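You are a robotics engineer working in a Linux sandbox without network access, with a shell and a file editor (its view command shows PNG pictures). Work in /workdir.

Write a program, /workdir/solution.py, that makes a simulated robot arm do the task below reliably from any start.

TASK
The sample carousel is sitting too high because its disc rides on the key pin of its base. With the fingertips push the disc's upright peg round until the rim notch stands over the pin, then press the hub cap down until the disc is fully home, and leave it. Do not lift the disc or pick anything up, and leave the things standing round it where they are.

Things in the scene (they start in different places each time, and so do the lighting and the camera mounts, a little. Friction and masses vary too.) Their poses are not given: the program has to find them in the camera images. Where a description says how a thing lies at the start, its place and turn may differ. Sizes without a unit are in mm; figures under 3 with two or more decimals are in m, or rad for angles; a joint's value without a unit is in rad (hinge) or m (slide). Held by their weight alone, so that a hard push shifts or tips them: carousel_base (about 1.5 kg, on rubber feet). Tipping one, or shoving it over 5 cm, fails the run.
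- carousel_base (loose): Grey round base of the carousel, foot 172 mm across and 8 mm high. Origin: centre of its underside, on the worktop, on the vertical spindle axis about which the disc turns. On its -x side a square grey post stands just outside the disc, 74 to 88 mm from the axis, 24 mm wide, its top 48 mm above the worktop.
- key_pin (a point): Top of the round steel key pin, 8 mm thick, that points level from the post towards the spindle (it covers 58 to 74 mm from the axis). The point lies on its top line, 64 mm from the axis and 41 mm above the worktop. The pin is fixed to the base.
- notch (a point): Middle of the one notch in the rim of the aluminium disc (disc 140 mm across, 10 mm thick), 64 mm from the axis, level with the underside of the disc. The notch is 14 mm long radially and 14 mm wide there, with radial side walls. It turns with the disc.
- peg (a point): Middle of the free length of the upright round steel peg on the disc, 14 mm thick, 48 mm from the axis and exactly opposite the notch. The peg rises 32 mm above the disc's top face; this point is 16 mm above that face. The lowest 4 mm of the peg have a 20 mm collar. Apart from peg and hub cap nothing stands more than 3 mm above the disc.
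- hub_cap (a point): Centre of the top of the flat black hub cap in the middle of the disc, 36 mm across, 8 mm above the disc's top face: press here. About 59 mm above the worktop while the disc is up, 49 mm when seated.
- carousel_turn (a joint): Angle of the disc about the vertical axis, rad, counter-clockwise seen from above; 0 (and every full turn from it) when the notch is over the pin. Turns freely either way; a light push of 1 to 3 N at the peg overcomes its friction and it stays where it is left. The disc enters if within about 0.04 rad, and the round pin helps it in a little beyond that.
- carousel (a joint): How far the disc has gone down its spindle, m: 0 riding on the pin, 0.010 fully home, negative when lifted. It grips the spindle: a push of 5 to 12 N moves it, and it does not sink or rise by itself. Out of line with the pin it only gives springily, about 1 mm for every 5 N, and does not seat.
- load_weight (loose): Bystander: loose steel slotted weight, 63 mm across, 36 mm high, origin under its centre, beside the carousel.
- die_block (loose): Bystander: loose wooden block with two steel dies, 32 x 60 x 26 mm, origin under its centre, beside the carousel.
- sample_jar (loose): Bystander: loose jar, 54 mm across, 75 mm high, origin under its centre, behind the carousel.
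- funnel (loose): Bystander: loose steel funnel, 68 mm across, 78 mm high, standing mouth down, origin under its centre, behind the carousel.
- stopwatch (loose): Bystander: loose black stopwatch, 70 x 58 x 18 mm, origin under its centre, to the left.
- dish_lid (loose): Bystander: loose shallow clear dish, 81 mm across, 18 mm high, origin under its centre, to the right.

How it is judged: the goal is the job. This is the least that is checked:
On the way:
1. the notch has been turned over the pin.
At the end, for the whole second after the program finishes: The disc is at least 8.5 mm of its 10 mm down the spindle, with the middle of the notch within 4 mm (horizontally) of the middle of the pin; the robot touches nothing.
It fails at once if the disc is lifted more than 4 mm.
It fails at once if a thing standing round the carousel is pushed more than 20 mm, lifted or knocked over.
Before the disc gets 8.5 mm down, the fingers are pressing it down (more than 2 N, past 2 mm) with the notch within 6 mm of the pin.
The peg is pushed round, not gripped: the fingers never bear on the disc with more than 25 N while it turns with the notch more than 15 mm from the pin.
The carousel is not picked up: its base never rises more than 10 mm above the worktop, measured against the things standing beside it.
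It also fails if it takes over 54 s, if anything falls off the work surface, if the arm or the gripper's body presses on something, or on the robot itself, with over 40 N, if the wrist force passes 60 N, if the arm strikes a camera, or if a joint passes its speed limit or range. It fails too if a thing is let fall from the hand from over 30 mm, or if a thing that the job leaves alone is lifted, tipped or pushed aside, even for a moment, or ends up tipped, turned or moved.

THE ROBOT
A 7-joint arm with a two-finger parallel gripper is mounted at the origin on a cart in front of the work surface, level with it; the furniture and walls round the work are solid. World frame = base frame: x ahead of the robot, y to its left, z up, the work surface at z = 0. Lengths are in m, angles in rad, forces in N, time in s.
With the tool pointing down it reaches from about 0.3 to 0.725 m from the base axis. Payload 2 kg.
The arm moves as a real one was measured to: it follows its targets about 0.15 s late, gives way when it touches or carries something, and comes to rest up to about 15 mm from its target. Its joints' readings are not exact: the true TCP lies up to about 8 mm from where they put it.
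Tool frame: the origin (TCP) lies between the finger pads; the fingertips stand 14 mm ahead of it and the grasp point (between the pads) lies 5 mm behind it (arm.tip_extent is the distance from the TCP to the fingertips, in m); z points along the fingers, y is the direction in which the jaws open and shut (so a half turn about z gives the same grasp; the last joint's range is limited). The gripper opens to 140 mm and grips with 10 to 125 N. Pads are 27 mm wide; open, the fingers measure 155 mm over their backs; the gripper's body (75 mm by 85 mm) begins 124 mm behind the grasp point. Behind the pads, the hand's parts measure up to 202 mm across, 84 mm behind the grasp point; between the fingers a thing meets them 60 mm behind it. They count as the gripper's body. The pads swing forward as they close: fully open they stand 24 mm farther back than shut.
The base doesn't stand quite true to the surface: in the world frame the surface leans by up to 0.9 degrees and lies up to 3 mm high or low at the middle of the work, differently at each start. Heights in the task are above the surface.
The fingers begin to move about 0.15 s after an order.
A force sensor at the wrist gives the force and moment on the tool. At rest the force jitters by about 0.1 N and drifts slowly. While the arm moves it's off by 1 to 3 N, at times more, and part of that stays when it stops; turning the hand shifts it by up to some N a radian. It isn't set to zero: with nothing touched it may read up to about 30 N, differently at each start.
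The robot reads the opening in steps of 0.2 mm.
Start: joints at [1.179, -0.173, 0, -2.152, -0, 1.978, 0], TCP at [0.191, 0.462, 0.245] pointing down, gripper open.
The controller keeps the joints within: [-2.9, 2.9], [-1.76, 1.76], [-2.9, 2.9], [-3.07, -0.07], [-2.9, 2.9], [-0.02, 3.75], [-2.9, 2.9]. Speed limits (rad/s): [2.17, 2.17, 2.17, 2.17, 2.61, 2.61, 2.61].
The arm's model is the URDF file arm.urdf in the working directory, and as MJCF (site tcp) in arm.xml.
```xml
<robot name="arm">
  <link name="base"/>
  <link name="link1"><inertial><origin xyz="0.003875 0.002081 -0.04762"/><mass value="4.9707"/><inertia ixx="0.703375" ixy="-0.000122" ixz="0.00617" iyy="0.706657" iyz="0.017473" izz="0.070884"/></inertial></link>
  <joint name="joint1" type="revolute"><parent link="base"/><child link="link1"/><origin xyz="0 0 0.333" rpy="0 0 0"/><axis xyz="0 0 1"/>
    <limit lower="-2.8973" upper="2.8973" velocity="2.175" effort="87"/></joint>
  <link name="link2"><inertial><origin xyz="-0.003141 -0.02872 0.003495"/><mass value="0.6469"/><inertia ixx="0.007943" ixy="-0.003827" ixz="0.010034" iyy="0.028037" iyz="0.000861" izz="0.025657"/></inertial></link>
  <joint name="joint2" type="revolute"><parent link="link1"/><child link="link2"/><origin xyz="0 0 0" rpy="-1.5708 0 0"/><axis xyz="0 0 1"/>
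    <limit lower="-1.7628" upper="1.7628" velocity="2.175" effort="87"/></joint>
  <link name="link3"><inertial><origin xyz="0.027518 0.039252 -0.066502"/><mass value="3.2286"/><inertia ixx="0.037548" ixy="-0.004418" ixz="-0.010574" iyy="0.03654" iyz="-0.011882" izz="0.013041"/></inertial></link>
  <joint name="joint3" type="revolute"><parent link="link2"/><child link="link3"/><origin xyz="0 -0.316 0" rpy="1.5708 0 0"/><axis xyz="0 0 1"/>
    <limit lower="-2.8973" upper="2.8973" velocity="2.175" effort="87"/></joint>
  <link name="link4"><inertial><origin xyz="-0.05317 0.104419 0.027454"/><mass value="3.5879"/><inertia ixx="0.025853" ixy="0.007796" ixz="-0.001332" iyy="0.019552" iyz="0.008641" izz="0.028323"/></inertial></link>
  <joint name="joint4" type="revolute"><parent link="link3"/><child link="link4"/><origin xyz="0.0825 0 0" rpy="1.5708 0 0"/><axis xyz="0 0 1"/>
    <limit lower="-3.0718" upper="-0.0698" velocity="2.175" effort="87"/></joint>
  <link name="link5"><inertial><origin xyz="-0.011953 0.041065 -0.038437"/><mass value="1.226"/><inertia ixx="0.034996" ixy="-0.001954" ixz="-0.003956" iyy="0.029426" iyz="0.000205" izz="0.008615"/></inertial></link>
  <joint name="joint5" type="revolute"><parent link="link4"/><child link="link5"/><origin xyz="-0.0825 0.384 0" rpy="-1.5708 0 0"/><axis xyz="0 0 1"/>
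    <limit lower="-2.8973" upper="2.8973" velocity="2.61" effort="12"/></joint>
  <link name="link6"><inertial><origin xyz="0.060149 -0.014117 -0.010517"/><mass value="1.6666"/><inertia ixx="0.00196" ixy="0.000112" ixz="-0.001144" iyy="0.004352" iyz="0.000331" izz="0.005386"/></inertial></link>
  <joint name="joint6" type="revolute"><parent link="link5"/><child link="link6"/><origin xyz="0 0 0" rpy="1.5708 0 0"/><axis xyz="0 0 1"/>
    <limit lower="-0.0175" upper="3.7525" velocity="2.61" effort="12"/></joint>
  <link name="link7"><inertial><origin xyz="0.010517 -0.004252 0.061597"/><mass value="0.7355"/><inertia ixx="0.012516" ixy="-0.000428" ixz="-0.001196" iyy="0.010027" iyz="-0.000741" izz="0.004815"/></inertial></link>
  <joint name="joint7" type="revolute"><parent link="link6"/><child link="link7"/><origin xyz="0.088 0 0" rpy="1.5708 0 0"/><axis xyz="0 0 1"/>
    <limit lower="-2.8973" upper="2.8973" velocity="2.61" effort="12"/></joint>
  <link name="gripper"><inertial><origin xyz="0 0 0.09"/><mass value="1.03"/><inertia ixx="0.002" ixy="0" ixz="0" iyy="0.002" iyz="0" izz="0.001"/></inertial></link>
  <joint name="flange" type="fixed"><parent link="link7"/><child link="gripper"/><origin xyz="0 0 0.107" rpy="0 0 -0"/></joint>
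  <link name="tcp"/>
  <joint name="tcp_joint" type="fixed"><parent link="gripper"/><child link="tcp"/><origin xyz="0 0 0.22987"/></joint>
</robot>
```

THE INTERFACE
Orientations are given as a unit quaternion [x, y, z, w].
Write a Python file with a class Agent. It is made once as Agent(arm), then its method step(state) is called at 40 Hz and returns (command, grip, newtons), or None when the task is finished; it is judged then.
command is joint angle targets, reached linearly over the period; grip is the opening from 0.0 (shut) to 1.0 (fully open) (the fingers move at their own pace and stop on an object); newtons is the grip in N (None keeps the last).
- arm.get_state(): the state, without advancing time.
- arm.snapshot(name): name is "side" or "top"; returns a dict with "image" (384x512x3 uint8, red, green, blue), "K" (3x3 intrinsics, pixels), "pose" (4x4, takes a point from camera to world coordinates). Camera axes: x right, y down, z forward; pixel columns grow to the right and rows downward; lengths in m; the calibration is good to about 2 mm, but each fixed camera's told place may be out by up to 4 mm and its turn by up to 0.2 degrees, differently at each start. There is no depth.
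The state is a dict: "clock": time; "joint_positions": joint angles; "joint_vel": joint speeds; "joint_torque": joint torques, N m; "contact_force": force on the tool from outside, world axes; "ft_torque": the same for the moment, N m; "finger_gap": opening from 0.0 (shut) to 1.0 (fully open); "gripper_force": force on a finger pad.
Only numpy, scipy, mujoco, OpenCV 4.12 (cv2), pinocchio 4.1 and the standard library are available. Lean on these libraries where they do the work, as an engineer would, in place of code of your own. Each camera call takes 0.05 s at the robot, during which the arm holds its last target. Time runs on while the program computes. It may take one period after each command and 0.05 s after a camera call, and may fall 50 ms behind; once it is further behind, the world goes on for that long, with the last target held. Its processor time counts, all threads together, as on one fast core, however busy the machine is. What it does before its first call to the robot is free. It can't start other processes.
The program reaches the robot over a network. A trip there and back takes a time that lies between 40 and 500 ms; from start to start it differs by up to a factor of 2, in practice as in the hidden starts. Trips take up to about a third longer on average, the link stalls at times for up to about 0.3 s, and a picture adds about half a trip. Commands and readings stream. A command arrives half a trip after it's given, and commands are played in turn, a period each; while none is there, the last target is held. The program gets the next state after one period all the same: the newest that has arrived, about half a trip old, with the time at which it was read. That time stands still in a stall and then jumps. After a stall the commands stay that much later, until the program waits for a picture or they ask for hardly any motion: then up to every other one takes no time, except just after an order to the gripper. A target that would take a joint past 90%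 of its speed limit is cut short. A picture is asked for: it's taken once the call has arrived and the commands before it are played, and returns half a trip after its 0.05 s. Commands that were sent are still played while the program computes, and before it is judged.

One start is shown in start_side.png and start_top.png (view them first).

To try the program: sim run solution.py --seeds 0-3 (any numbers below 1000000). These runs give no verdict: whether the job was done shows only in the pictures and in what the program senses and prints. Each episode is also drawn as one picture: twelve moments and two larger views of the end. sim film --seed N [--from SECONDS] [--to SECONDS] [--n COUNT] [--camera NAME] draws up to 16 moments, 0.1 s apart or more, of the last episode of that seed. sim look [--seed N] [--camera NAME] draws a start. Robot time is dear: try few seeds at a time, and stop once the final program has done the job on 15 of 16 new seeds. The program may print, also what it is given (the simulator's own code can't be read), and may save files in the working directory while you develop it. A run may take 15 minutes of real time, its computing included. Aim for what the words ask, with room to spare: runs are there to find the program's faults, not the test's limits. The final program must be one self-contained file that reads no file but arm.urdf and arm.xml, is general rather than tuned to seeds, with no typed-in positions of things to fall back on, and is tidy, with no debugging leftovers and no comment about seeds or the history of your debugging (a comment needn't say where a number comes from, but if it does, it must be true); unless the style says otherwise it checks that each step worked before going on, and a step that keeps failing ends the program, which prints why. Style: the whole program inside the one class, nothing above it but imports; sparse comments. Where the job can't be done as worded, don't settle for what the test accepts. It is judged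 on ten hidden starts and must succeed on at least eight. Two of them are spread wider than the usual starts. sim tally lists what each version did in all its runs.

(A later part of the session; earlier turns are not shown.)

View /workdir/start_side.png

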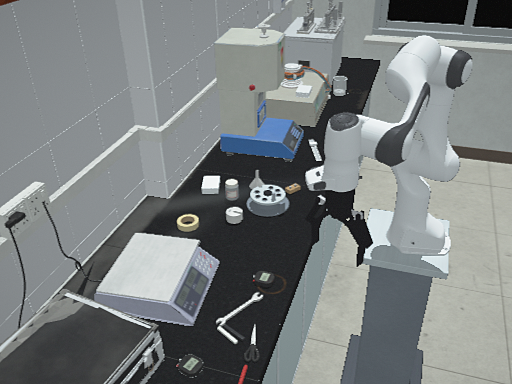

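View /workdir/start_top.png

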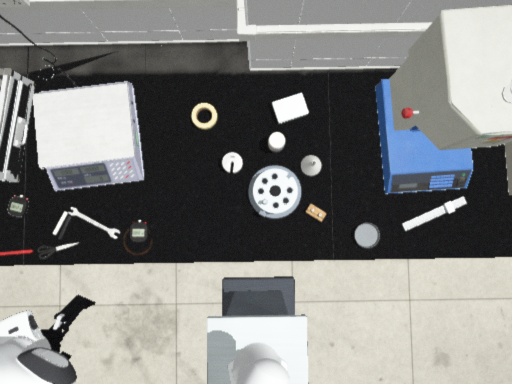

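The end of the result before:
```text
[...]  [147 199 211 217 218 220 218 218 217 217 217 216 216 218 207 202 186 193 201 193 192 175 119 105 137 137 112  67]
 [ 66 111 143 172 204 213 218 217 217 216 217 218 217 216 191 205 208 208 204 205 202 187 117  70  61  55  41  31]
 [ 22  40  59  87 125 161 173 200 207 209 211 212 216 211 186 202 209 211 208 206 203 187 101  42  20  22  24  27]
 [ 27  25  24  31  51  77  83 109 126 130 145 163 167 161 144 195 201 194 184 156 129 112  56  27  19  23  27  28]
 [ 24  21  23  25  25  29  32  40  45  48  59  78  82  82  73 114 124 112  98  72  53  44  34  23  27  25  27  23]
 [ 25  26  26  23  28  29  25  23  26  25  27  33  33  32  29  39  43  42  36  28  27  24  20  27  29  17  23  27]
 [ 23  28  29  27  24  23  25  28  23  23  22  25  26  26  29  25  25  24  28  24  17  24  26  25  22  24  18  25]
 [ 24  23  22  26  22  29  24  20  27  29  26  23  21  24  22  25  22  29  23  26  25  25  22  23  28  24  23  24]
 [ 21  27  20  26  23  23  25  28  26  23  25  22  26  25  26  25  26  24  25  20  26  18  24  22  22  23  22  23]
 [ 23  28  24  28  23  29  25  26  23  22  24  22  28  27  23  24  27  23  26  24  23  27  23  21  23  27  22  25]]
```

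```bash
cd /workdir; cat > v.py <<'E'
import numpy as np, cv2, pickle
from scipy.ndimage import map_coordinates
from scipy.optimize import least_squares
def proj(s,P):
    c=(P-s['pose'][:3,3])@s['pose'][:3,:3]
    return (c/c[...,2:]@s['K'].T)[...,:2]
def samp(s,P,g=None):
    g=s['image'].mean(2) if g is None else g
    u=proj(s,P);return map_coordinates(g,[u[...,1],u[...,0]],order=1,mode='nearest')
def find(s):
    X,Y=np.meshgrid(np.arange(.25,.8,.002),np.arange(-.35,.35,.002),indexing='ij')
    I=samp(s,np.dstack([X,Y,X*0+.053])).astype('f4')
    r=np.hypot(*np.mgrid[-50:51,-50:51])*.002
    T=((r>.018)&(r<.08)).astype('f4');T[(r>.038)&(r<.052)]=.6
    m=cv2.matchTemplate(I,T,cv2.TM_CCOEFF_NORMED);i,j=np.unravel_index(m.argmax(),m.shape)
    return np.array([X[i+50,j+50],Y[i+50,j+50]]),m.max()
if __name__=='__main__':
  rows=[]
  for k in range(16):
    d=pickle.load(open(f'data/s{k}.pkl','rb'));t=d['top'][0];sd=d['side'][0]
    c,m=find(t);print(k,c,m)
    u=proj(sd,np.r_[c,.04]).astype(int)
    rows.append(cv2.resize(sd['image'][u[1]-22:u[1]+26,u[0]-30:u[0]+30,::-1],None,fx=8,fy=8,interpolation=cv2.INTER_CUBIC))
    p=(proj(sd,np.r_[c,.059])-u+[30,22]+.5)*8;cv2.circle(rows[-1],tuple(p.astype(int)),3,(0,0,255),-1)
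  cv2.imwrite('z.png',np.vstack([np.hstack(rows[i*4:i*4+4]) for i in range(4)]))
E
python3 v.py
```

View /workdir/z.png

```text
0 [0.528 0.006] 0.8854483
1 [0.532 0.018] 0.87915516
2 [0.568 0.102] 0.8669591
3 [0.552 0.034] 0.9104182
4 [0.528 0.062] 0.8994699
5 [0.546 0.072] 0.8893075
6 [0.574 0.04 ] 0.87675947
7 [0.488 0.084] 0.85380703
8 [0.5   0.108] 0.90262574
9 [0.54  0.056] 0.88587713
10 [ 0.492 -0.144] 0.87343323
11 [0.506 0.052] 0.83400255
12 [ 0.488 -0.014] 0.90703875
13 [0.53  0.056] 0.89741683
14 [0.524 0.036] 0.88583815
15 [0.494 0.06 ] 0.8949729
```

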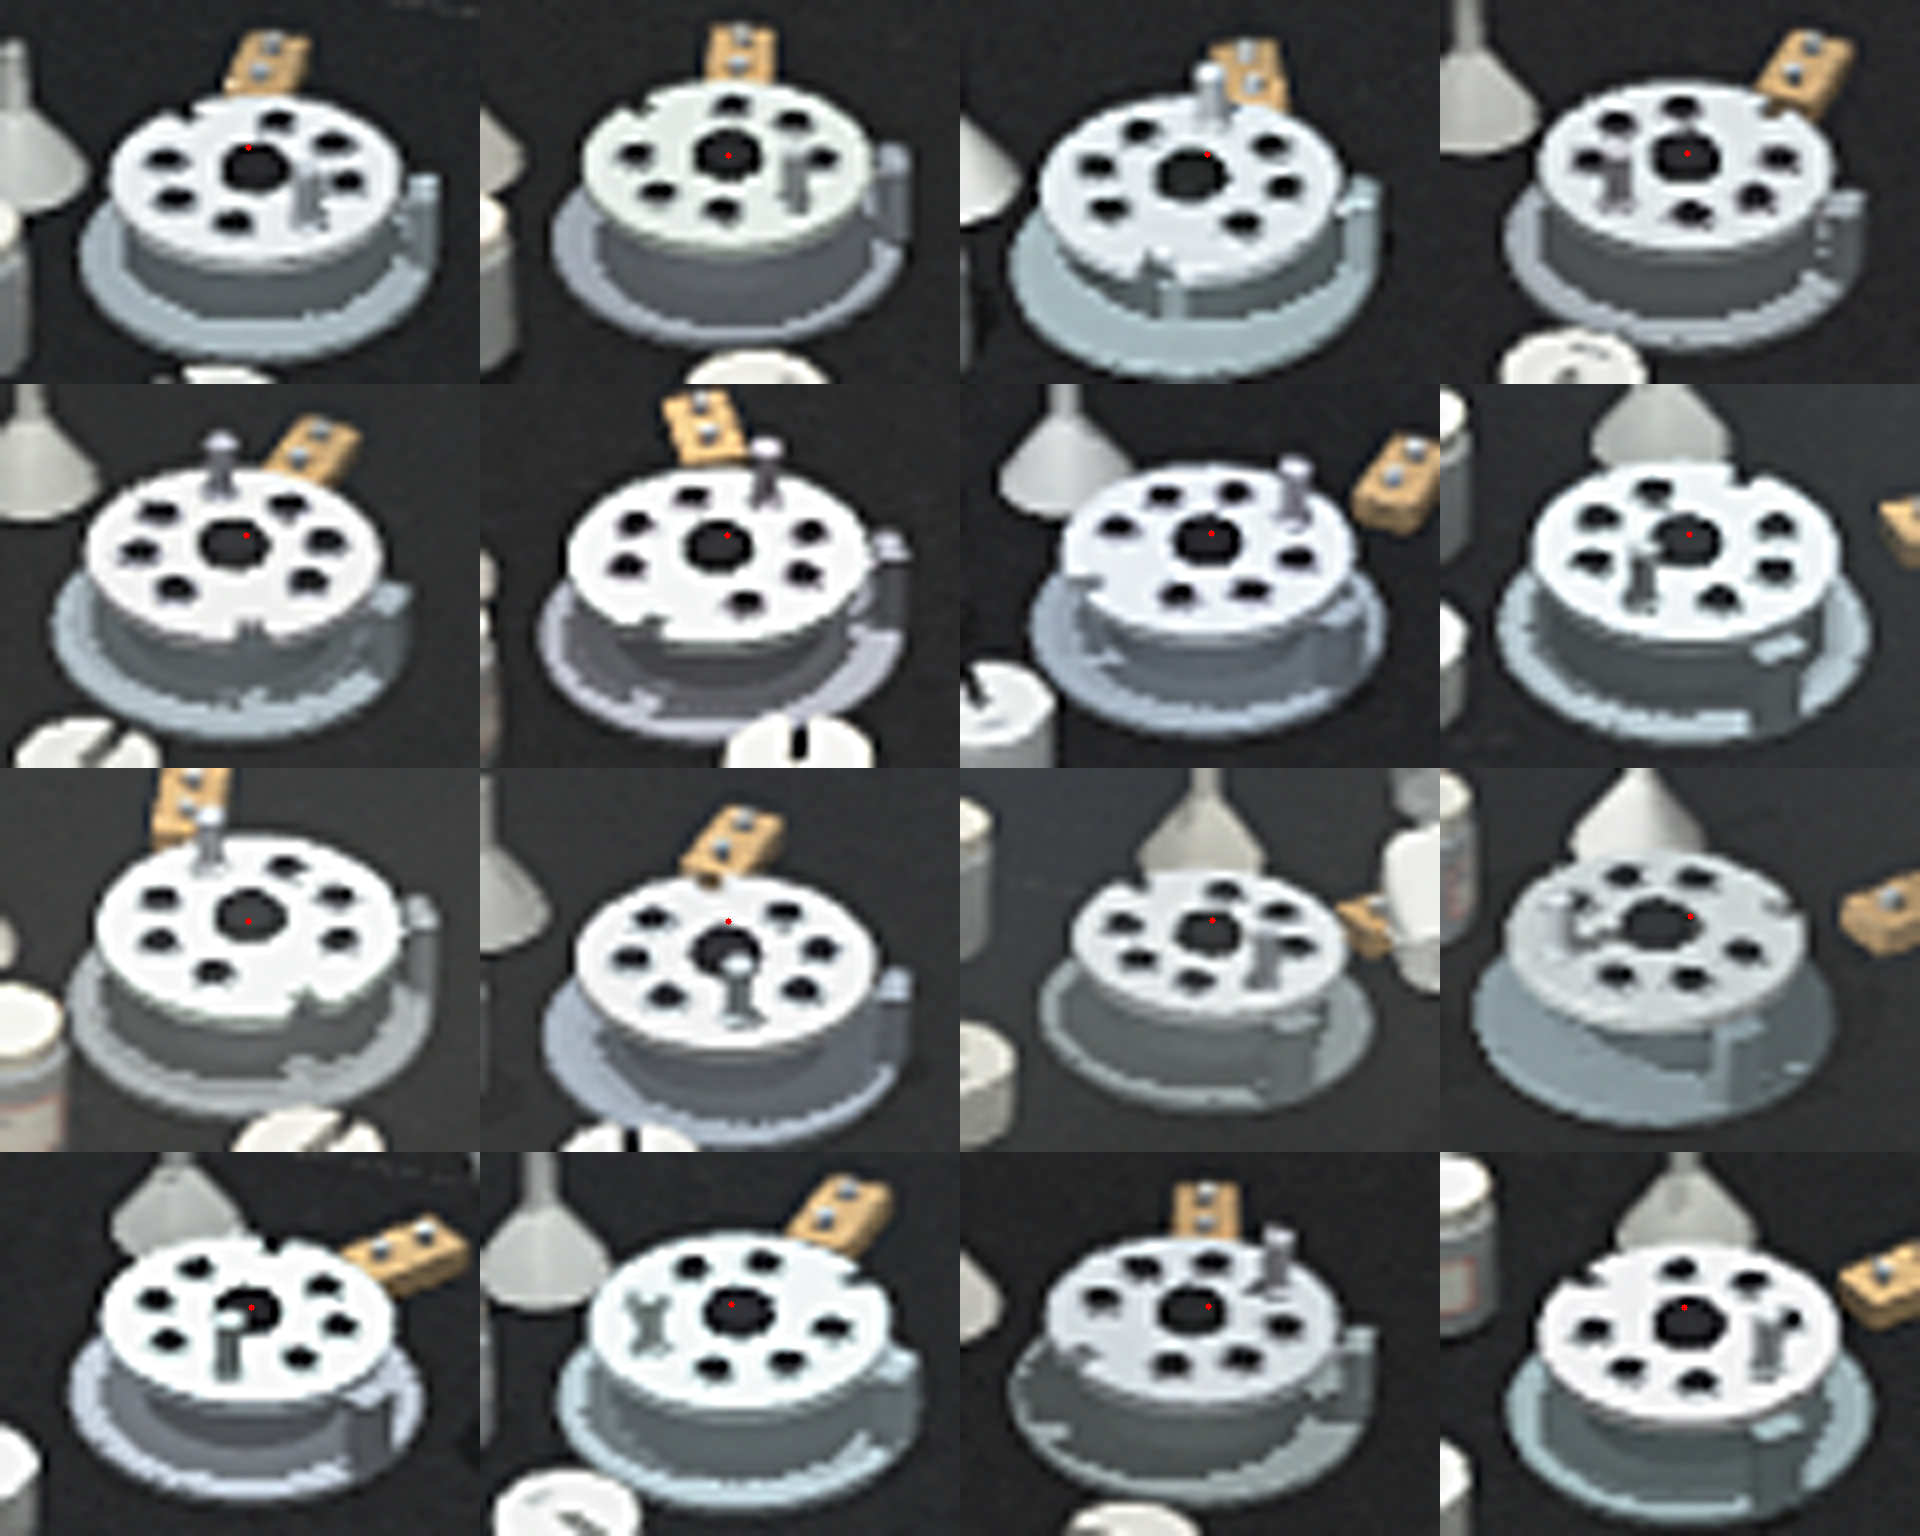

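```bash
cd /workdir; cat > v2.py <<'E'
from v import *
import time
WA=np.radians([45,90,135,225,270,315]);RW=.045;ZW=.053
def pol(r,a): return np.stack([r*np.cos(a),r*np.sin(a)],-1)
def S(s,xy,z):
    return samp(s,np.concatenate([xy,np.full(xy.shape[:-1]+(1,),z)],-1),s['g'])
A=np.linspace(0,2*np.pi,16,endpoint=False)
def coarse(s,c,angs,span):
    o=np.arange(-span,span+1e-6,.002);n=len(o)//2
    g=np.arange(-n-36,n+37)*.002
    I=S(s,c+np.dstack(np.meshgrid(g,g,indexing='ij')),ZW).astype('f4')
    P=np.dstack(np.mgrid[-36:37,-36:37])*.002;r=np.linalg.norm(P,axis=2)
    best=(-1,)
    for a in angs:
        d=np.linalg.norm(P[:,:,None]-pol(RW,a+WA),axis=3).min(2)
        T=np.where(r<.068,1.*(r>.018)*(d>.009),0).astype('f4')
        m=cv2.matchTemplate(I,T,cv2.TM_CCOEFF_NORMED);i,j=np.unravel_index(m.argmax(),m.shape)
        best=max(best,(m.max(),a,o[i],o[j]))
    return c+best[2:],best[1],best[0]
G=np.dstack(np.mgrid[-15:16,-15:16]).reshape(-1,2)*.001;GR=np.linalg.norm(G,axis=1);G=G[GR<.0151];GR=GR[GR<.0151]
def wells(s,c,a):
    W=c+pol(RW,a+WA)
    for _ in range(4):
        I=S(s,W[:,None]+G,ZW);hi=np.percentile(I[:,GR>.0125],70,axis=1)[:,None];lo=I[:,GR<.005].min(1)[:,None]
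        D=np.clip((hi-I)/np.maximum(hi-lo,1),0,1);w=np.clip(D-.3,0,.5)+1e-9
        W=W+w@G/w.sum(1)[:,None]
    return W,w.sum(1)*2,D[:,GR>.0135].max(1),(lo/hi)[:,0]
def rigid(W,ok):
    z=W[ok]@[1,1j];m=RW*np.exp(1j*WA[ok])
    k=np.vdot(m-m.mean(),z-z.mean())/np.sum(abs(m-m.mean())**2);a=np.angle(k);c=z.mean()-np.exp(1j*a)*m.mean()
    return np.array([c.real,c.imag]),a,abs(k)*RW,abs(z-c-np.exp(1j*a)*m)
def post(s,c,z,side):
    ph=np.pi+np.arange(-1.3,1.3,.004);er=pol(1,ph)[:,None];et=pol(1,ph+np.pi/2)[:,None]
    f=lambda r,t:S(s,c+er*np.asarray(r)[None,:,None]+et*np.asarray(t)[None,:,None],z).mean(1)
    r=np.linspace(.077,.088,8);o=np.ones(8);d=.002
    e=[f(r,o*k*(.012-d))-f(r,o*k*(.012+d)) for k in(1,-1)]
    t=np.linspace(-.011,.011,8)
    out=f(o*(.088-d),t)-f(o*(.088+d),t)
    return ph,e,out
if __name__=='__main__':
  np.set_printoptions(precision=3,suppress=True,linewidth=200)
  rows=[]
  for k in range(16):
    d=pickle.load(open(f'data/s{k}.pkl','rb'));t=d['top'][0];sd=d['side'][0]
    for s in(t,sd):s['g']=s['image'].mean(2)
    c,m=find(t);c,a,m=coarse(t,c,np.arange(0,np.pi,.08),.004)
    W,ar,ring,con=wells(t,c,a);c,a,R,res=rigid(W,np.ones(6,bool))
    print(k,'top ',c,round(a,3),round(R,4),res*1e3,ar.round(),ring)
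    c2,a2,m2=coarse(sd,c,[a],.03);W,ar,ring,con=wells(sd,c2,a2);ok=ring<.6
    c2,a2,R,res=rigid(W,ok)
    print(k,'side',(c2-c)*1e3,round(a2-a,3),round(R,4),res*1e3,ar.round(),ring)
    row=[];out=[]
    for s,cc in((t,c),(sd,c2)):
        ph,e,o=post(s,cc,.048,s is sd);sc=e[0]+e[1]+o;i=sc.argmax();w=slice(max(i-20,0),i+20)
        out+=[ph[i]-np.pi,ph[w][e[0][w].argmax()]-ph[i],ph[w][e[1][w].argmax()]-ph[i],sc[i], np.where(abs(ph-ph[i])>.15,sc,0).max()]
        rr,pp=np.meshgrid(np.arange(.06,.105,.0004),ph,indexing='ij');im=cv2.cvtColor(S(s,cc+pol(rr,pp),.048).astype('u1'),8)
        for sg in(1,-1):cv2.line(im,(i+sg*40,35),(i+sg*34,70),(0,0,255))
        row.append(im[:,100:560])
    print('    post',np.array(out),'diff',round(out[5]-out[0],3))
    rows.append(np.hstack(row))
  cv2.imwrite('z.png',np.hstack([np.vstack(rows[:8]),np.vstack(rows[8:])]))
E
python3 v2.py
```

View /workdir/z.png

```text
0 top  [0.529 0.006] 2.425 0.0451 [0.283 0.15  0.203 0.153 0.208 0.059] [220. 219. 202. 213. 210. 214.] [0.122 0.042 0.032 0.053 0.126 0.055]
0 side [-7.608  9.421] -0.002 0.0445 [0.903 0.544 0.596 0.578 0.2   0.813] [202. 219. 199. 203. 215. 222.] [0.492 0.192 0.257 0.128 0.163 0.211]
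    post [  0.204  -0.012   0.012 183.053 114.81    0.192  -0.02    0.044 174.895  55.684] diff -0.012
1 top  [0.534 0.02 ] 2.608 0.045 [0.097 0.288 0.176 0.053 0.039 0.05 ] [223. 229. 221. 214. 217. 223.] [0.072 0.062 0.06  0.12  0.051 0.056]
1 side [ 1.328 -8.634] 0.003 0.0448 [0.867 0.878 0.412 0.674 0.123 0.25 ] [204. 208. 205. 211. 194. 219.] [0.467 0.245 0.243 0.317 0.256 0.308]
    post [  0.388  -0.016   0.012 154.01  102.934   0.372   0.024  -0.012 136.123  54.649] diff -0.016
2 top  [0.571 0.103] 1.667 0.0452 [0.428 0.156 0.294 0.333 0.562 0.144] [210. 209. 215. 214. 219. 212.] [0.09  0.058 0.072 0.056 0.073 0.149]
2 side [ 1.493 11.039] 0.001 0.0446 [0.673 0.127 1.011 0.58  0.335 0.77 ] [203. 213. 201. 218. 206. 205.] [0.268 0.174 0.24  0.235 0.182 0.158]
    post [  0.224  -0.004   0.032 160.343 103.105   0.204   0.004   0.016 160.838  83.731] diff -0.02
3 top  [0.553 0.034] 1.186 0.0448 [0.326 0.102 0.255 0.426 0.651 0.332] [228. 217. 229. 222. 243. 235.] [0.111 0.067 0.063 0.028 0.111 0.061]
3 side [-0.01  -2.854] -0.005 0.0451 [0.113 0.932 0.276 0.875 1.433 1.972] [262. 266. 223. 269. 260. 269.] [0.469 0.463 0.456 0.358 0.323 0.579]
    post [ -0.004   0.      0.072 156.41  147.128  -0.016  -0.012   0.02  156.421  61.433] diff -0.012
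4 top  [0.529 0.064] 2.036 0.0451 [0.199 0.181 0.085 0.199 0.309 0.174] [188. 198. 195. 203. 199. 197.] [0.018 0.02  0.022 0.039 0.095 0.024]
4 side [4.585 1.564] 0.015 0.0447 [0.476 0.097 0.447 0.576 0.166 0.405] [267. 282. 249. 234. 223. 272.] [0.321 0.25  0.368 0.162 0.327 0.231]
    post [ -0.072  -0.004   0.032 198.949 151.56   -0.068   0.004  -0.004 149.778  37.691] diff 0.004
5 top  [0.548 0.075] 1.376 0.0448 [0.258 0.205 0.098 0.221 0.315 0.099] [183. 184. 172. 184. 176. 176.] [0.014 0.017 0.012 0.044 0.033 0.065]
5 side [1.195 0.526] -0.004 0.0449 [0.318 0.356 0.561 0.237 0.366 0.347] [201. 206. 206. 171. 209. 211.] [0.248 0.294 0.166 0.216 0.202 0.222]
    post [  0.08    0.     -0.024 157.996 156.807   0.376  -0.032   0.016 201.539  53.175] diff 0.296
6 top  [0.576 0.042] 0.825 0.0451 [0.268 0.136 0.06  0.403 0.066 0.201] [217. 198. 202. 209. 209. 211.] [0.033 0.048 0.073 0.089 0.048 0.072]
6 side [ 0.66  -2.219] -0.001 0.045 [0.349 0.325 0.362 0.302 0.156 0.439] [210. 190. 211. 204. 189. 192.] [0.218 0.161 0.241 0.194 0.27  0.184]
    post [ -0.32   -0.008   0.04  141.741 131.163   1.296   0.     -0.072 124.93   77.544] diff 1.616
7 top  [0.488 0.086] 1.458 0.0451 [0.426 0.311 0.29  0.296 0.282 0.07 ] [219. 216. 201. 214. 212. 202.] [0.065 0.044 0.059 0.039 0.058 0.032]
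7 side [ 1.276 -2.541] -0.008 0.045 [0.545 0.772 0.37  0.79  0.445 0.389] [260. 251. 246. 265. 278. 227.] [0.301 0.258 0.308 0.424 0.273 0.232]
    post [ -0.708  -0.012   0.012 235.059 106.219  -0.712  -0.004  -0.004 187.479  95.322] diff -0.004
8 top  [0.502 0.11 ] 2.261 0.0451 [0.344 0.069 0.331 0.212 0.031 0.201] [178. 180. 181. 182. 174. 173.] [0.014 0.028 0.018 0.026 0.052 0.037]
8 side [  0.521 -12.127] 0.012 0.0452 [0.089 0.1   0.895 0.649 0.621 0.015] [217. 194. 204. 238. 224. 231.] [0.207 0.215 0.228 0.172 0.148 0.211]
    post [  0.456  -0.008   0.02  217.64  182.988   0.444   0.02   -0.004 163.647  61.775] diff -0.012
9 top  [0.541 0.056] 2.016 0.045 [0.079 0.116 0.121 0.148 0.256 0.116] [209. 207. 205. 212. 216. 214.] [0.084 0.05  0.1   0.154 0.046 0.048]
9 side [-5.938 16.932] 0.017 0.0445 [0.828 0.535 0.326 0.593 0.555 0.362] [224. 214. 195. 189. 210. 219.] [0.3   0.231 0.321 0.153 0.194 0.185]
    post [  0.164  -0.012   0.016 166.126 109.917   0.16    0.008   0.    170.712  45.666] diff -0.004
10 top  [ 0.493 -0.146] 2.48 0.045 [0.124 0.178 0.146 0.051 0.208 0.161] [201. 203. 210. 202. 207. 205.] [0.039 0.032 0.051 0.073 0.062 0.056]
10 side [-0.568  7.125] 0.004 0.0443 [2.447 0.265 0.986 0.634 0.7   0.902] [281. 206. 242. 256. 228. 238.] [0.458 0.153 0.336 0.288 0.279 0.312]
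    post [ -0.716  -0.036   0.008 132.797 125.983  -0.724  -0.004   0.012  89.69   70.36 ] diff -0.008
11 top  [0.507 0.053] 0.679 0.0449 [0.183 0.252 0.014 0.078 0.125 0.125] [208. 212. 216. 204. 208. 199.] [0.083 0.071 0.081 0.162 0.085 0.075]
11 side [13.248  4.391] -0.002 0.0446 [0.384 0.508 0.634 1.211 1.12  3.224] [198. 232. 224. 218. 230. 145.] [0.21  0.169 0.318 0.255 0.166 0.523]
    post [ -0.752  -0.004   0.016 185.82   59.003  -0.788   0.      0.     80.944  23.399] diff -0.036
12 top  [ 0.488 -0.014] 1.661 0.045 [0.105 0.121 0.089 0.116 0.242 0.302] [181. 176. 187. 178. 182. 174.] [0.03  0.039 0.023 0.031 0.024 0.036]
12 side [ 2.908 -2.84 ] -0.005 0.0456 [0.915 0.722 0.251 0.937 0.841 0.597] [189. 202. 202. 208. 216. 204.] [0.185 0.177 0.259 0.141 0.17  0.122]
    post [ -0.46   -0.016   0.016 202.685  98.478  -0.488  -0.08    0.    100.402  83.485] diff -0.028
13 top  [0.532 0.057] 0.828 0.0451 [0.125 0.198 0.17  0.203 0.21  0.116] [209. 205. 205. 203. 198. 210.] [0.041 0.046 0.045 0.048 0.094 0.064]
13 side [-5.599 -2.163] 0.005 0.0446 [0.177 0.839 0.509 0.664 0.796] [196. 209. 209. 200. 225. 359.] [0.181 0.245 0.236 0.144 0.188 0.971]
    post [ -0.12   -0.016   0.016 158.746 104.994  -0.132   0.004   0.    186.068  50.296] diff -0.012
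14 top  [0.527 0.037] 0.887 0.045 [0.034 0.084 0.138 0.096 0.14  0.149] [209. 201. 210. 208. 212. 218.] [0.064 0.028 0.061 0.039 0.024 0.043]
14 side [ 5.145 -1.564] -0.006 0.0452 [0.572 0.15  0.172 0.228 0.358 0.435] [239. 235. 223. 229. 275. 233.] [0.281 0.23  0.267 0.276 0.334 0.347]
    post [  0.176  -0.004   0.052 133.771 131.445   0.16   -0.016   0.02  157.034  79.128] diff -0.016
15 top  [0.495 0.061] 2.728 0.0451 [0.041 0.128 0.05  0.119 0.034 0.11 ] [187. 191. 185. 185. 191. 187.] [0.041 0.024 0.072 0.032 0.036 0.035]
15 side [-4.655  3.452] -0.005 0.0444 [0.709 0.834 0.111 0.771 0.744] [243. 203. 202. 204. 179. 211.] [0.723 0.328 0.162 0.218 0.28  0.285]
    post [ -0.764  -0.012   0.016 196.584  93.129  -0.784  -0.016   0.012 150.598  88.434] diff -0.02
```

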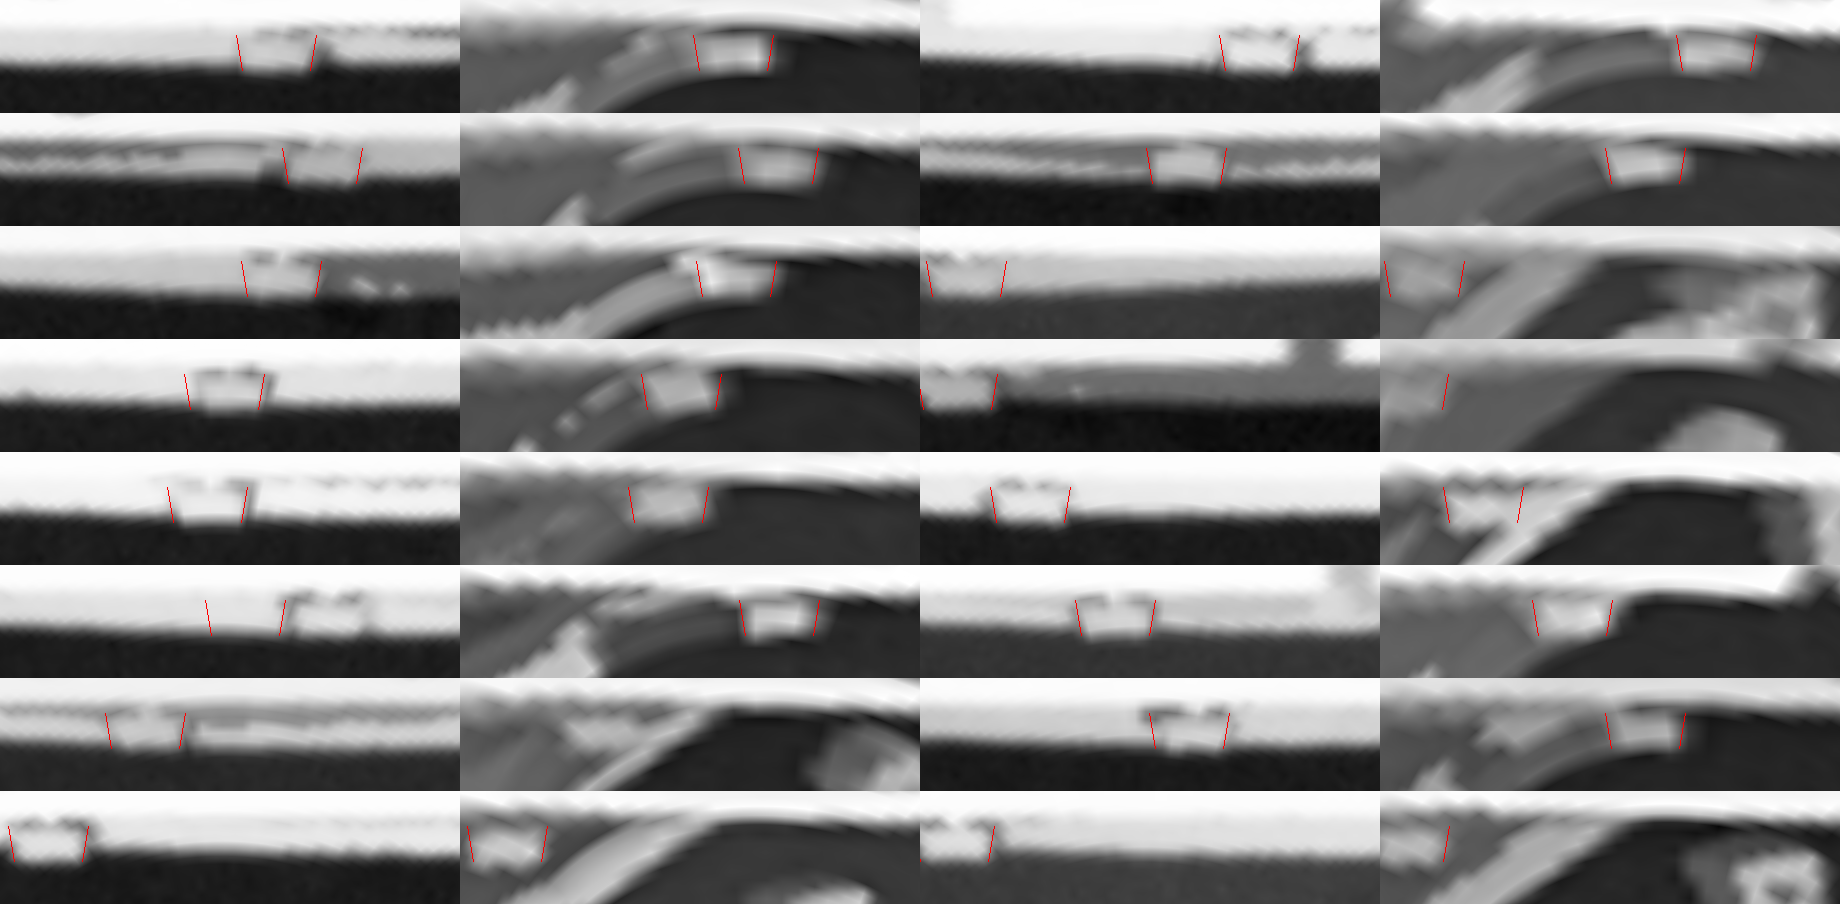

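```bash
cd /workdir; cat > v3.py <<'E'
from v2 import *
from scipy.ndimage import gaussian_filter1d as gf
def bump(s,c):
    ph=np.arange(0,2*np.pi,.004);r=np.arange(.078,.102,.00025)
    I=S(s,c+pol(r[:,None],ph[None]),.008)
    bg=np.median(I[-8:])
    g=-gf(I,2,axis=0,order=1)/(gf(I,2,axis=0)-bg+60)
    edge=r[g.argmax(0)]
    B=np.c_[np.ones_like(ph),np.cos(ph),np.sin(ph),np.cos(2*ph),np.sin(2*ph)]
    p=least_squares(lambda p:(B@p-edge*1e3)[::8],[86,0,0,0,0],loss='cauchy',f_scale=.4).x*1e-3
    return ph,B@p,bg,p
np.set_printoptions(precision=3,suppress=True,linewidth=200)
import matplotlib;matplotlib.use('Agg');import matplotlib.pyplot as plt
fig,ax=plt.subplots(4,4,figsize=(19,13))
for k in range(16):
    d=pickle.load(open(f'data/s{k}.pkl','rb'));t=d['top'][0];sd=d['side'][0]
    for s in(t,sd):s['g']=s['image'].mean(2)
    c,m=find(t);c,a,m=coarse(t,c,np.arange(0,np.pi,.08),.004)
    W,ar,ring,con=wells(t,c,a);c,a,R,res=rigid(W,np.ones(6,bool))
    c2,a2,m2=coarse(sd,c,[a],.03);W,ar,ring,con=wells(sd,c2,a2);c2,a2,R,res=rigid(W,ring<.45)
    ph,edge,bg,p=bump(t,c);print(k,p*1e3)
    P=c+pol(edge,ph);cam=t['pose'][:3,3]
    Q=cam[:2]+(P-cam[:2])*(cam[2]-.048)/(cam[2]-.008)-c
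    qa=np.arctan2(-Q[:,1],-Q[:,0]);qr=np.linalg.norm(Q,axis=1);o=np.argsort(qa)
    f=np.arange(-1.3,1.3,.004);R=np.interp(f,qa[o],qr[o])
    x=ax.flat[k]
    for dd in(-.002,0,.001,.002,.003):x.plot(f,S(t,c+pol(R+dd,f+np.pi),.048)-bg)
    x.plot(f,(.088-R)*1e4,'k:')
    ph,e,o=post(sd,c2,.048,1);sc=e[0]+e[1]+o;sc[abs(f)>1]=0;i=sc.argmax();x.axvline(f[i]-.136);x.axvline(f[i]+.136);x.set_xlim(f[i]-.5,f[i]+.5);x.set_title(k)
plt.tight_layout();plt.savefig('z.png')
E
python3 v3.py
```

View /workdir/z.png

```text
Traceback (most recent call last):
  File "/workdir/v3.py", line 13, in <module>
    import matplotlib;matplotlib.use('Agg');import matplotlib.pyplot as plt
    ^^^^^^^^^^^^^^^^^
ModuleNotFoundError: No module named 'matplotlib'
```

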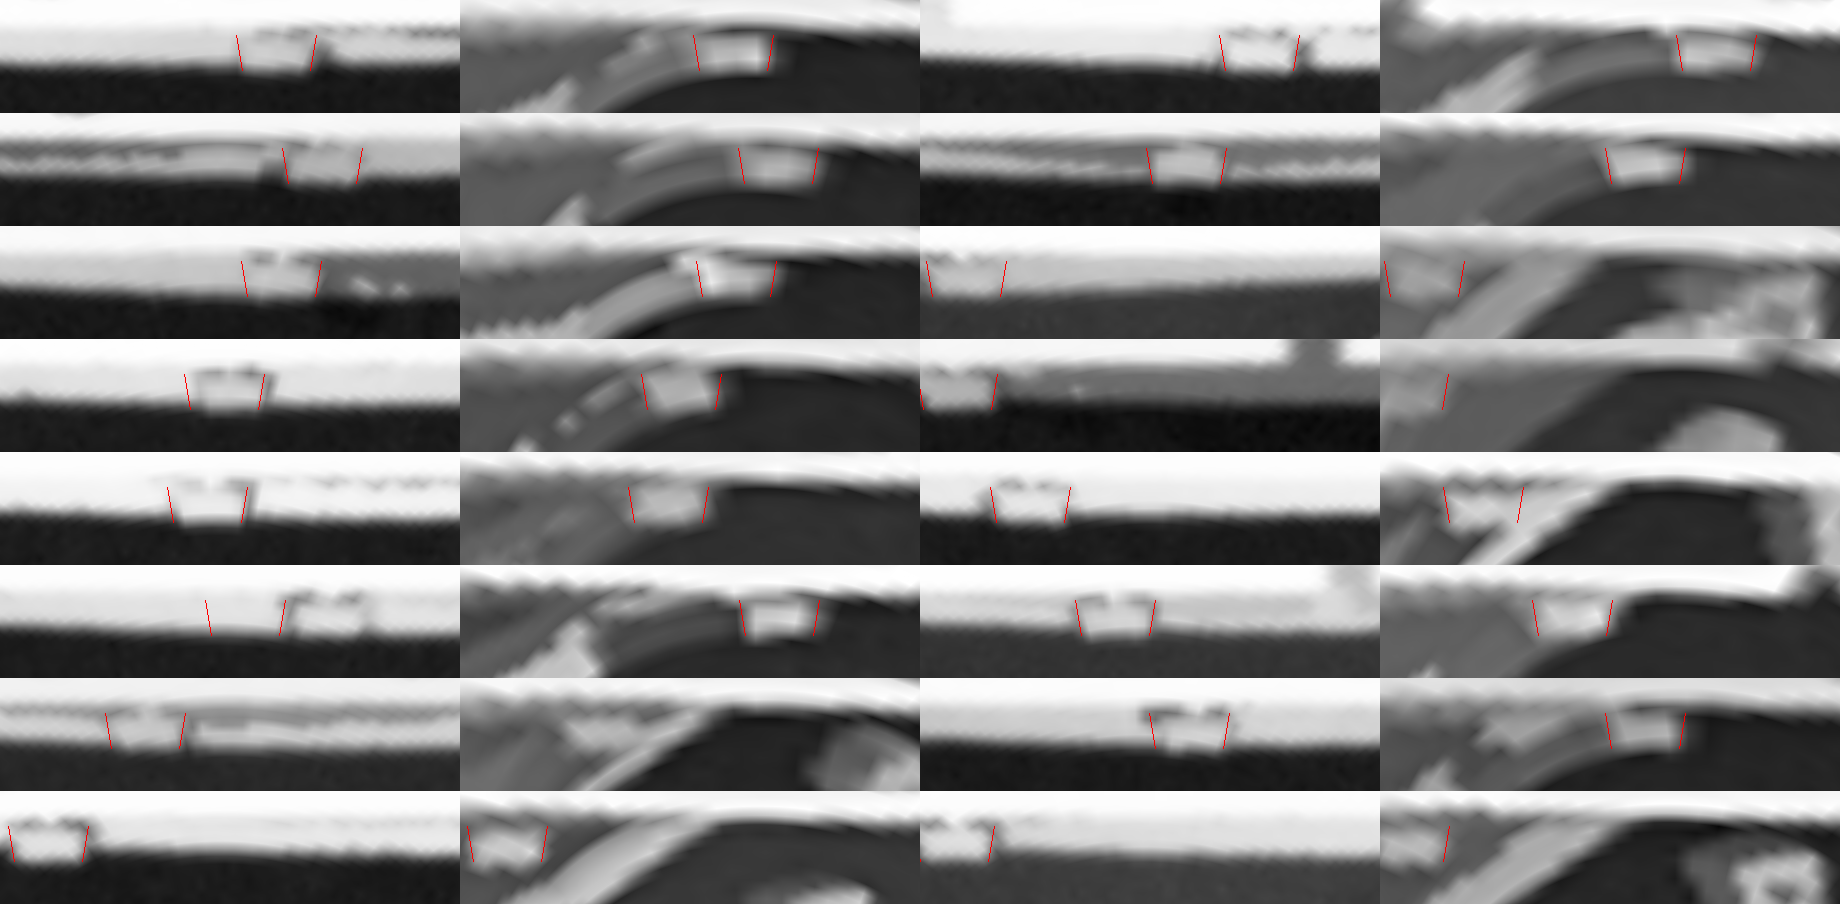

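```bash
cd /workdir; cat > pl.py <<'E'
import cv2,numpy as np
COL=[(200,0,0),(0,140,0),(0,0,220),(180,0,180),(0,150,200),(0,0,0),(160,160,0),(120,120,120)]
def plot(x,ys,title='',vl=(),w=480,h=320,yl=None):
    im=np.full((h,w,3),255,'u1');ys=[np.asarray(y) for y in ys]
    lo,hi=yl or (min(y.min() for y in ys),max(y.max() for y in ys)+1e-9)
    X=lambda v:45+(v-x[0])/(x[-1]-x[0])*(w-50);Y=lambda v:h-18-(v-lo)/(hi-lo)*(h-36)
    for v in np.linspace(lo,hi,5):cv2.line(im,(45,int(Y(v))),(w,int(Y(v))),(225,)*3);cv2.putText(im,'%.3g'%v,(0,int(Y(v))),0,.4,0)
    for v in np.linspace(x[0],x[-1],11)[:-1]:cv2.line(im,(int(X(v)),15),(int(X(v)),h-15),(235,)*3);cv2.putText(im,'%.3g'%v,(int(X(v))-10,h-3),0,.35,0)
    for v in vl:cv2.line(im,(int(X(v)),0),(int(X(v)),h),(120,)*3)
    for y,c in zip(ys,COL):cv2.polylines(im,[np.c_[X(x),Y(y)].astype('i4')],False,c,1,16)
    cv2.putText(im,str(title),(60,12),0,.45,0);return im
def grid(r,n,f='z.png'):
    r=list(r)
    while len(r)%n:r.append(r[0]*0)
    cv2.imwrite(f,np.vstack([np.hstack(r[i:i+n]) for i in range(0,len(r),n)]))
E
python3 - <<'E'
s=open('v3.py').read()
s=s.replace("import matplotlib;matplotlib.use('Agg');import matplotlib.pyplot as plt\nfig,ax=plt.subplots(4,4,figsize=(19,13))","from pl import *;ims=[]")
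s=s[:s.index("    x=ax.flat")]+"""    ys=[S(t,c+pol(R+dd,f+np.pi),.048)-bg for dd in(-.002,0,.001,.002,.003)]+[(.088-R)*1e4]
    ph,e,o=post(sd,c2,.048,1);sc=e[0]+e[1]+o;sc[abs(f)>1]=0;i=sc.argmax();w=abs(f-f[i])<.5
    ims.append(plot(f[w],[y[w] for y in ys],k,[f[i]-.136,f[i]+.136]))
grid(ims,4)
"""
open('v3.py','w').write(s)
E
python3 v3.py
```

View /workdir/z.png

```text
0 [87.959 -0.026  1.072  0.126  0.035]
1 [87.557 -0.731  0.06   0.17  -0.057]
2 [87.697 -0.177  1.283  0.248  0.105]
3 [87.617  0.283 -0.01   0.154 -0.035]
4 [87.962 -0.907 -0.293  0.404 -0.083]
5 [87.685 -0.611  0.566 -0.036  0.058]
6 [87.453 -1.181 -0.001  0.56   0.066]
7 [87.889  0.622  0.602  0.342  0.201]
8 [87.928 -0.92   0.086 -0.115  0.075]
9 [87.288 -0.633 -0.291  0.699  0.08 ]
10 [87.024 -0.823  0.15   0.372 -0.072]
11 [87.096  0.558  0.004  0.355 -0.086]
12 [88.17   0.328 -0.732  0.664 -0.153]
13 [87.517 -0.587  0.204  0.073 -0.074]
14 [87.41  -0.59  -0.561  0.695  0.028]
15 [87.188 -0.223  0.592  0.81  -0.082]
```

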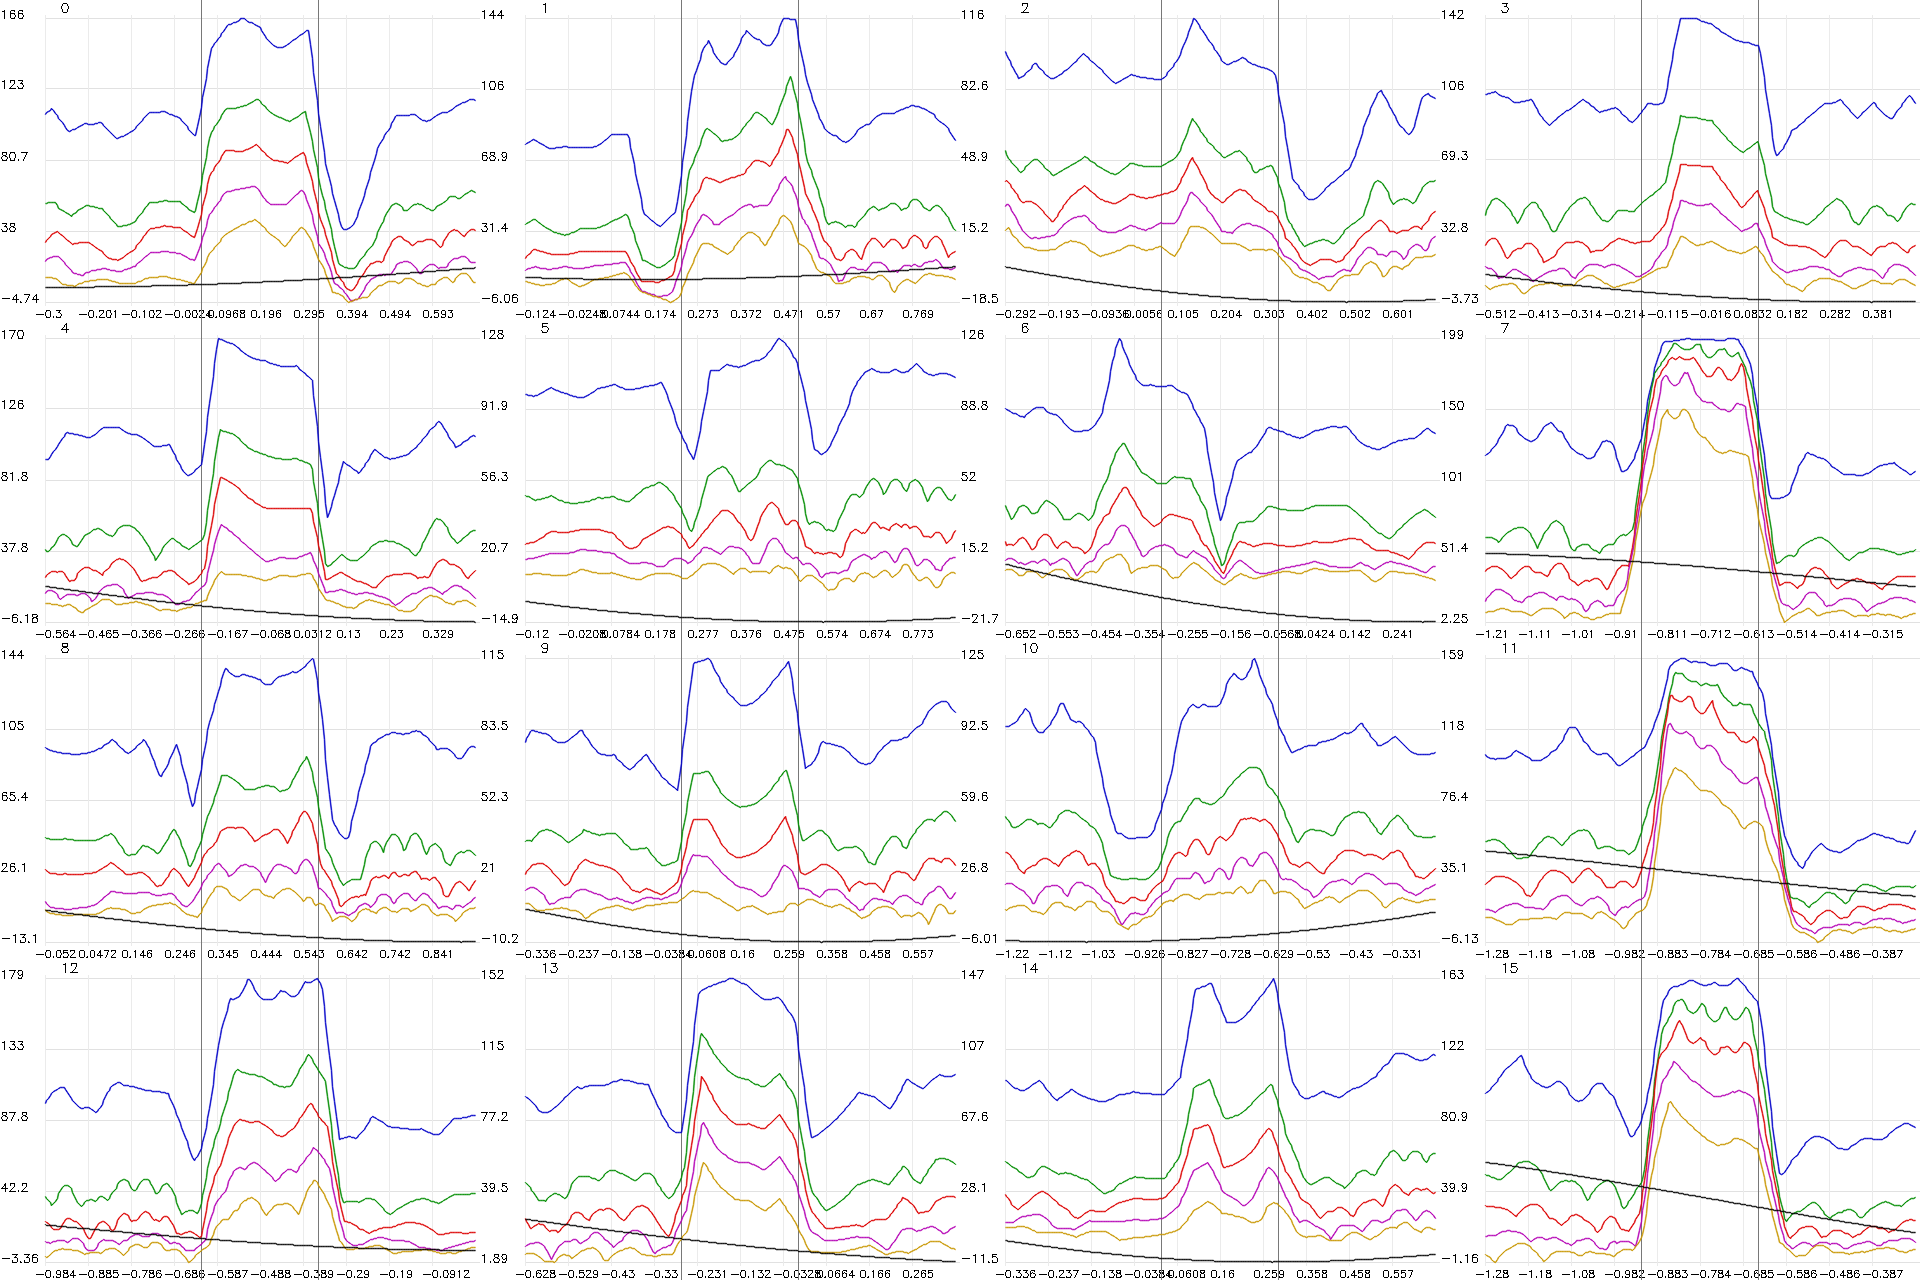

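```bash
cd /workdir; cat > v4.py <<'E'
from v2 import *
from scipy.ndimage import maximum_filter1d as mf
from pl import *
np.set_printoptions(precision=3,suppress=True,linewidth=200)
ph=np.arange(-1.4,1.4,.002)
def edges(s,c,z,r,d=.0015):
    er=pol(1,ph+np.pi)[:,None];et=pol(1,ph+1.5*np.pi)[:,None]
    f=lambda t:S(s,c+er*r[None,:,None]+et*t,z).mean(1)
    return [f(k*(.0115-d))-f(k*(.0115+d)) for k in(1,-1)]
ims=[];D=[]
for k in range(16):
    d=pickle.load(open(f'data/s{k}.pkl','rb'));t=d['top'][0];sd=d['side'][0]
    for s in(t,sd):s['g']=s['image'].mean(2)
    c,m=find(t);c,a,m=coarse(t,c,np.arange(0,np.pi,.08),.004)
    W,ar,ring,con=wells(t,c,a);c,a,R,res=rigid(W,np.ones(6,bool))
    c2,a2,m2=coarse(sd,c,[a],.03);W,ar,ring,con=wells(sd,c2,a2);c2,a2,R,res=rigid(W,ring<.45)
    E=edges(t,c,.048,np.linspace(.080,.090,11))+edges(sd,c2,.047,np.linspace(.078,.087,10),.002)
    sc=sum(np.sqrt(np.maximum(mf(e,15),0)) for e in E);i=sc.argmax();w=slice(i-25,i+26)
    def cen(e):
        x=np.maximum(e[w]-.6*e[w].max(),0);return x@ph[w]/x.sum()
    p=np.array([cen(e) for e in E]);D.append(p[2:].mean()-p[:2].mean())
    print(k,p,np.array([e[w].max() for e in E]).round(),'top %.3f side-top %.3f'%(p[:2].mean(),D[-1]),'score %.1f 2nd %.1f'%(sc[i],sc[abs(ph-ph[i])>.12].max()))
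    # notch side
    def cue(a):
        z=np.linspace(.056,.072,6)
        peg=samp(sd,np.c_[np.tile(c2+pol(.048,a+np.pi),(6,1)),z],sd['g']).mean()
        n=lambda s,c:S(s,c+pol(np.linspace(.060,.066,4)[:,None],a+np.array([-.04,0,.04])),.051).mean()
        p=S(t,c+pol(.048,a+np.pi)+pol(.007,A),.07).mean()
        return np.array([peg,n(sd,c2),n(t,c),p])
    print('      ',cue(a)-cue(a+np.pi))
    ims.append(plot(ph,E,k,[ph[i]]))
print(np.mean(D),np.std(D));grid(ims,4)
E
python3 v4.py
```

```text
0 [0.2   0.205 0.207 0.23 ] [53. 36. 76. 27.] top 0.203 side-top 0.016 score 27.1 2nd 12.1
       [ 37.056 172.596 110.636  42.517]
1 [0.382 0.387 0.405 0.383] [30. 44. 51. 26.] top 0.385 side-top 0.009 score 24.3 2nd 11.0
       [ 58.997 155.864  52.077  44.721]
2 [0.227 0.247 0.232 0.22 ] [52. 18. 46. 50.] top 0.237 side-top -0.011 score 25.3 2nd 14.8
       [-56.091  15.148  29.807 -54.588]
3 [ 0.005  0.056 -0.003  0.008] [54. 33. 64. 49.] top 0.031 side-top -0.028 score 26.1 2nd 17.4
       [ 92.505 131.908  32.943  46.262]
4 [-0.067 -0.048 -0.043 -0.065] [73. 61. 56. 34.] top -0.058 side-top 0.003 score 29.7 2nd 16.5
       [-132.269    9.802  -19.43   -27.707]
5 [0.398 0.426 0.387 0.399] [35. 39. 58. 84.] top 0.412 side-top -0.019 score 28.2 2nd 15.0
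       [-160.604  -86.36   -35.145  -25.967]
6 [1.349 1.361 1.32  1.382] [10.  6. 96. 80.] top 1.355 side-top -0.004 score 22.1 2nd 20.1
       [ -94.99  -105.378  -37.356  -31.904]
7 [-0.709 -0.703 -0.702 -0.712] [60. 53. 72. 67.] top -0.706 side-top -0.001 score 31.8 2nd 18.0
       [ 73.986 182.089  37.934  45.076]
8 [0.452 0.465 0.48  0.446] [66. 41. 51. 57.] top 0.459 side-top 0.004 score 29.2 2nd 13.4
       [-109.222  -33.615  -28.465  -23.576]
9 [0.16  0.172 0.181 0.172] [42. 46. 44. 63.] top 0.166 side-top 0.010 score 27.8 2nd 11.0
       [ 36.509 155.385 102.038  46.451]
10 [-0.738 -0.713 -0.72  -0.712] [19. 34. 30. 30.] top -0.726 side-top 0.009 score 21.2 2nd 15.7
       [ 76.418 145.459  72.608  37.956]
11 [-0.745 -0.744 -0.77  -0.785] [44. 43. 31. 38.] top -0.745 side-top -0.033 score 24.7 2nd 10.2
       [ 52.161  68.065 131.965  43.548]
12 [-0.463 -0.455    nan -0.48 ] [50. 49. -3. 69.] top -0.459 side-top nan score 22.3 2nd 17.9
       [-26.551 188.003  11.905  19.74 ]
13 [-0.126 -0.11  -0.107 -0.127] [47. 57. 83. 42.] top -0.118 side-top 0.001 score 30.0 2nd 18.2
       [127.473 137.504  59.013  34.866]
14 [0.176 0.221 0.174 0.194] [41. 34. 62. 37.] top 0.199 side-top -0.015 score 25.5 2nd 19.9
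       [ -89.376  -99.914 -101.361  -20.806]
15 [-0.766 -0.757 -0.785 -0.771] [49. 50. 46. 61.] top -0.761 side-top -0.016 score 28.7 2nd 17.6
       [116.851 170.622  34.387  16.316]
nan nan
/workdir/v4.py:20: RuntimeWarning: invalid value encountered in scalar divide
  x=np.maximum(e[w]-.6*e[w].max(),0);return x@ph[w]/x.sum()
```

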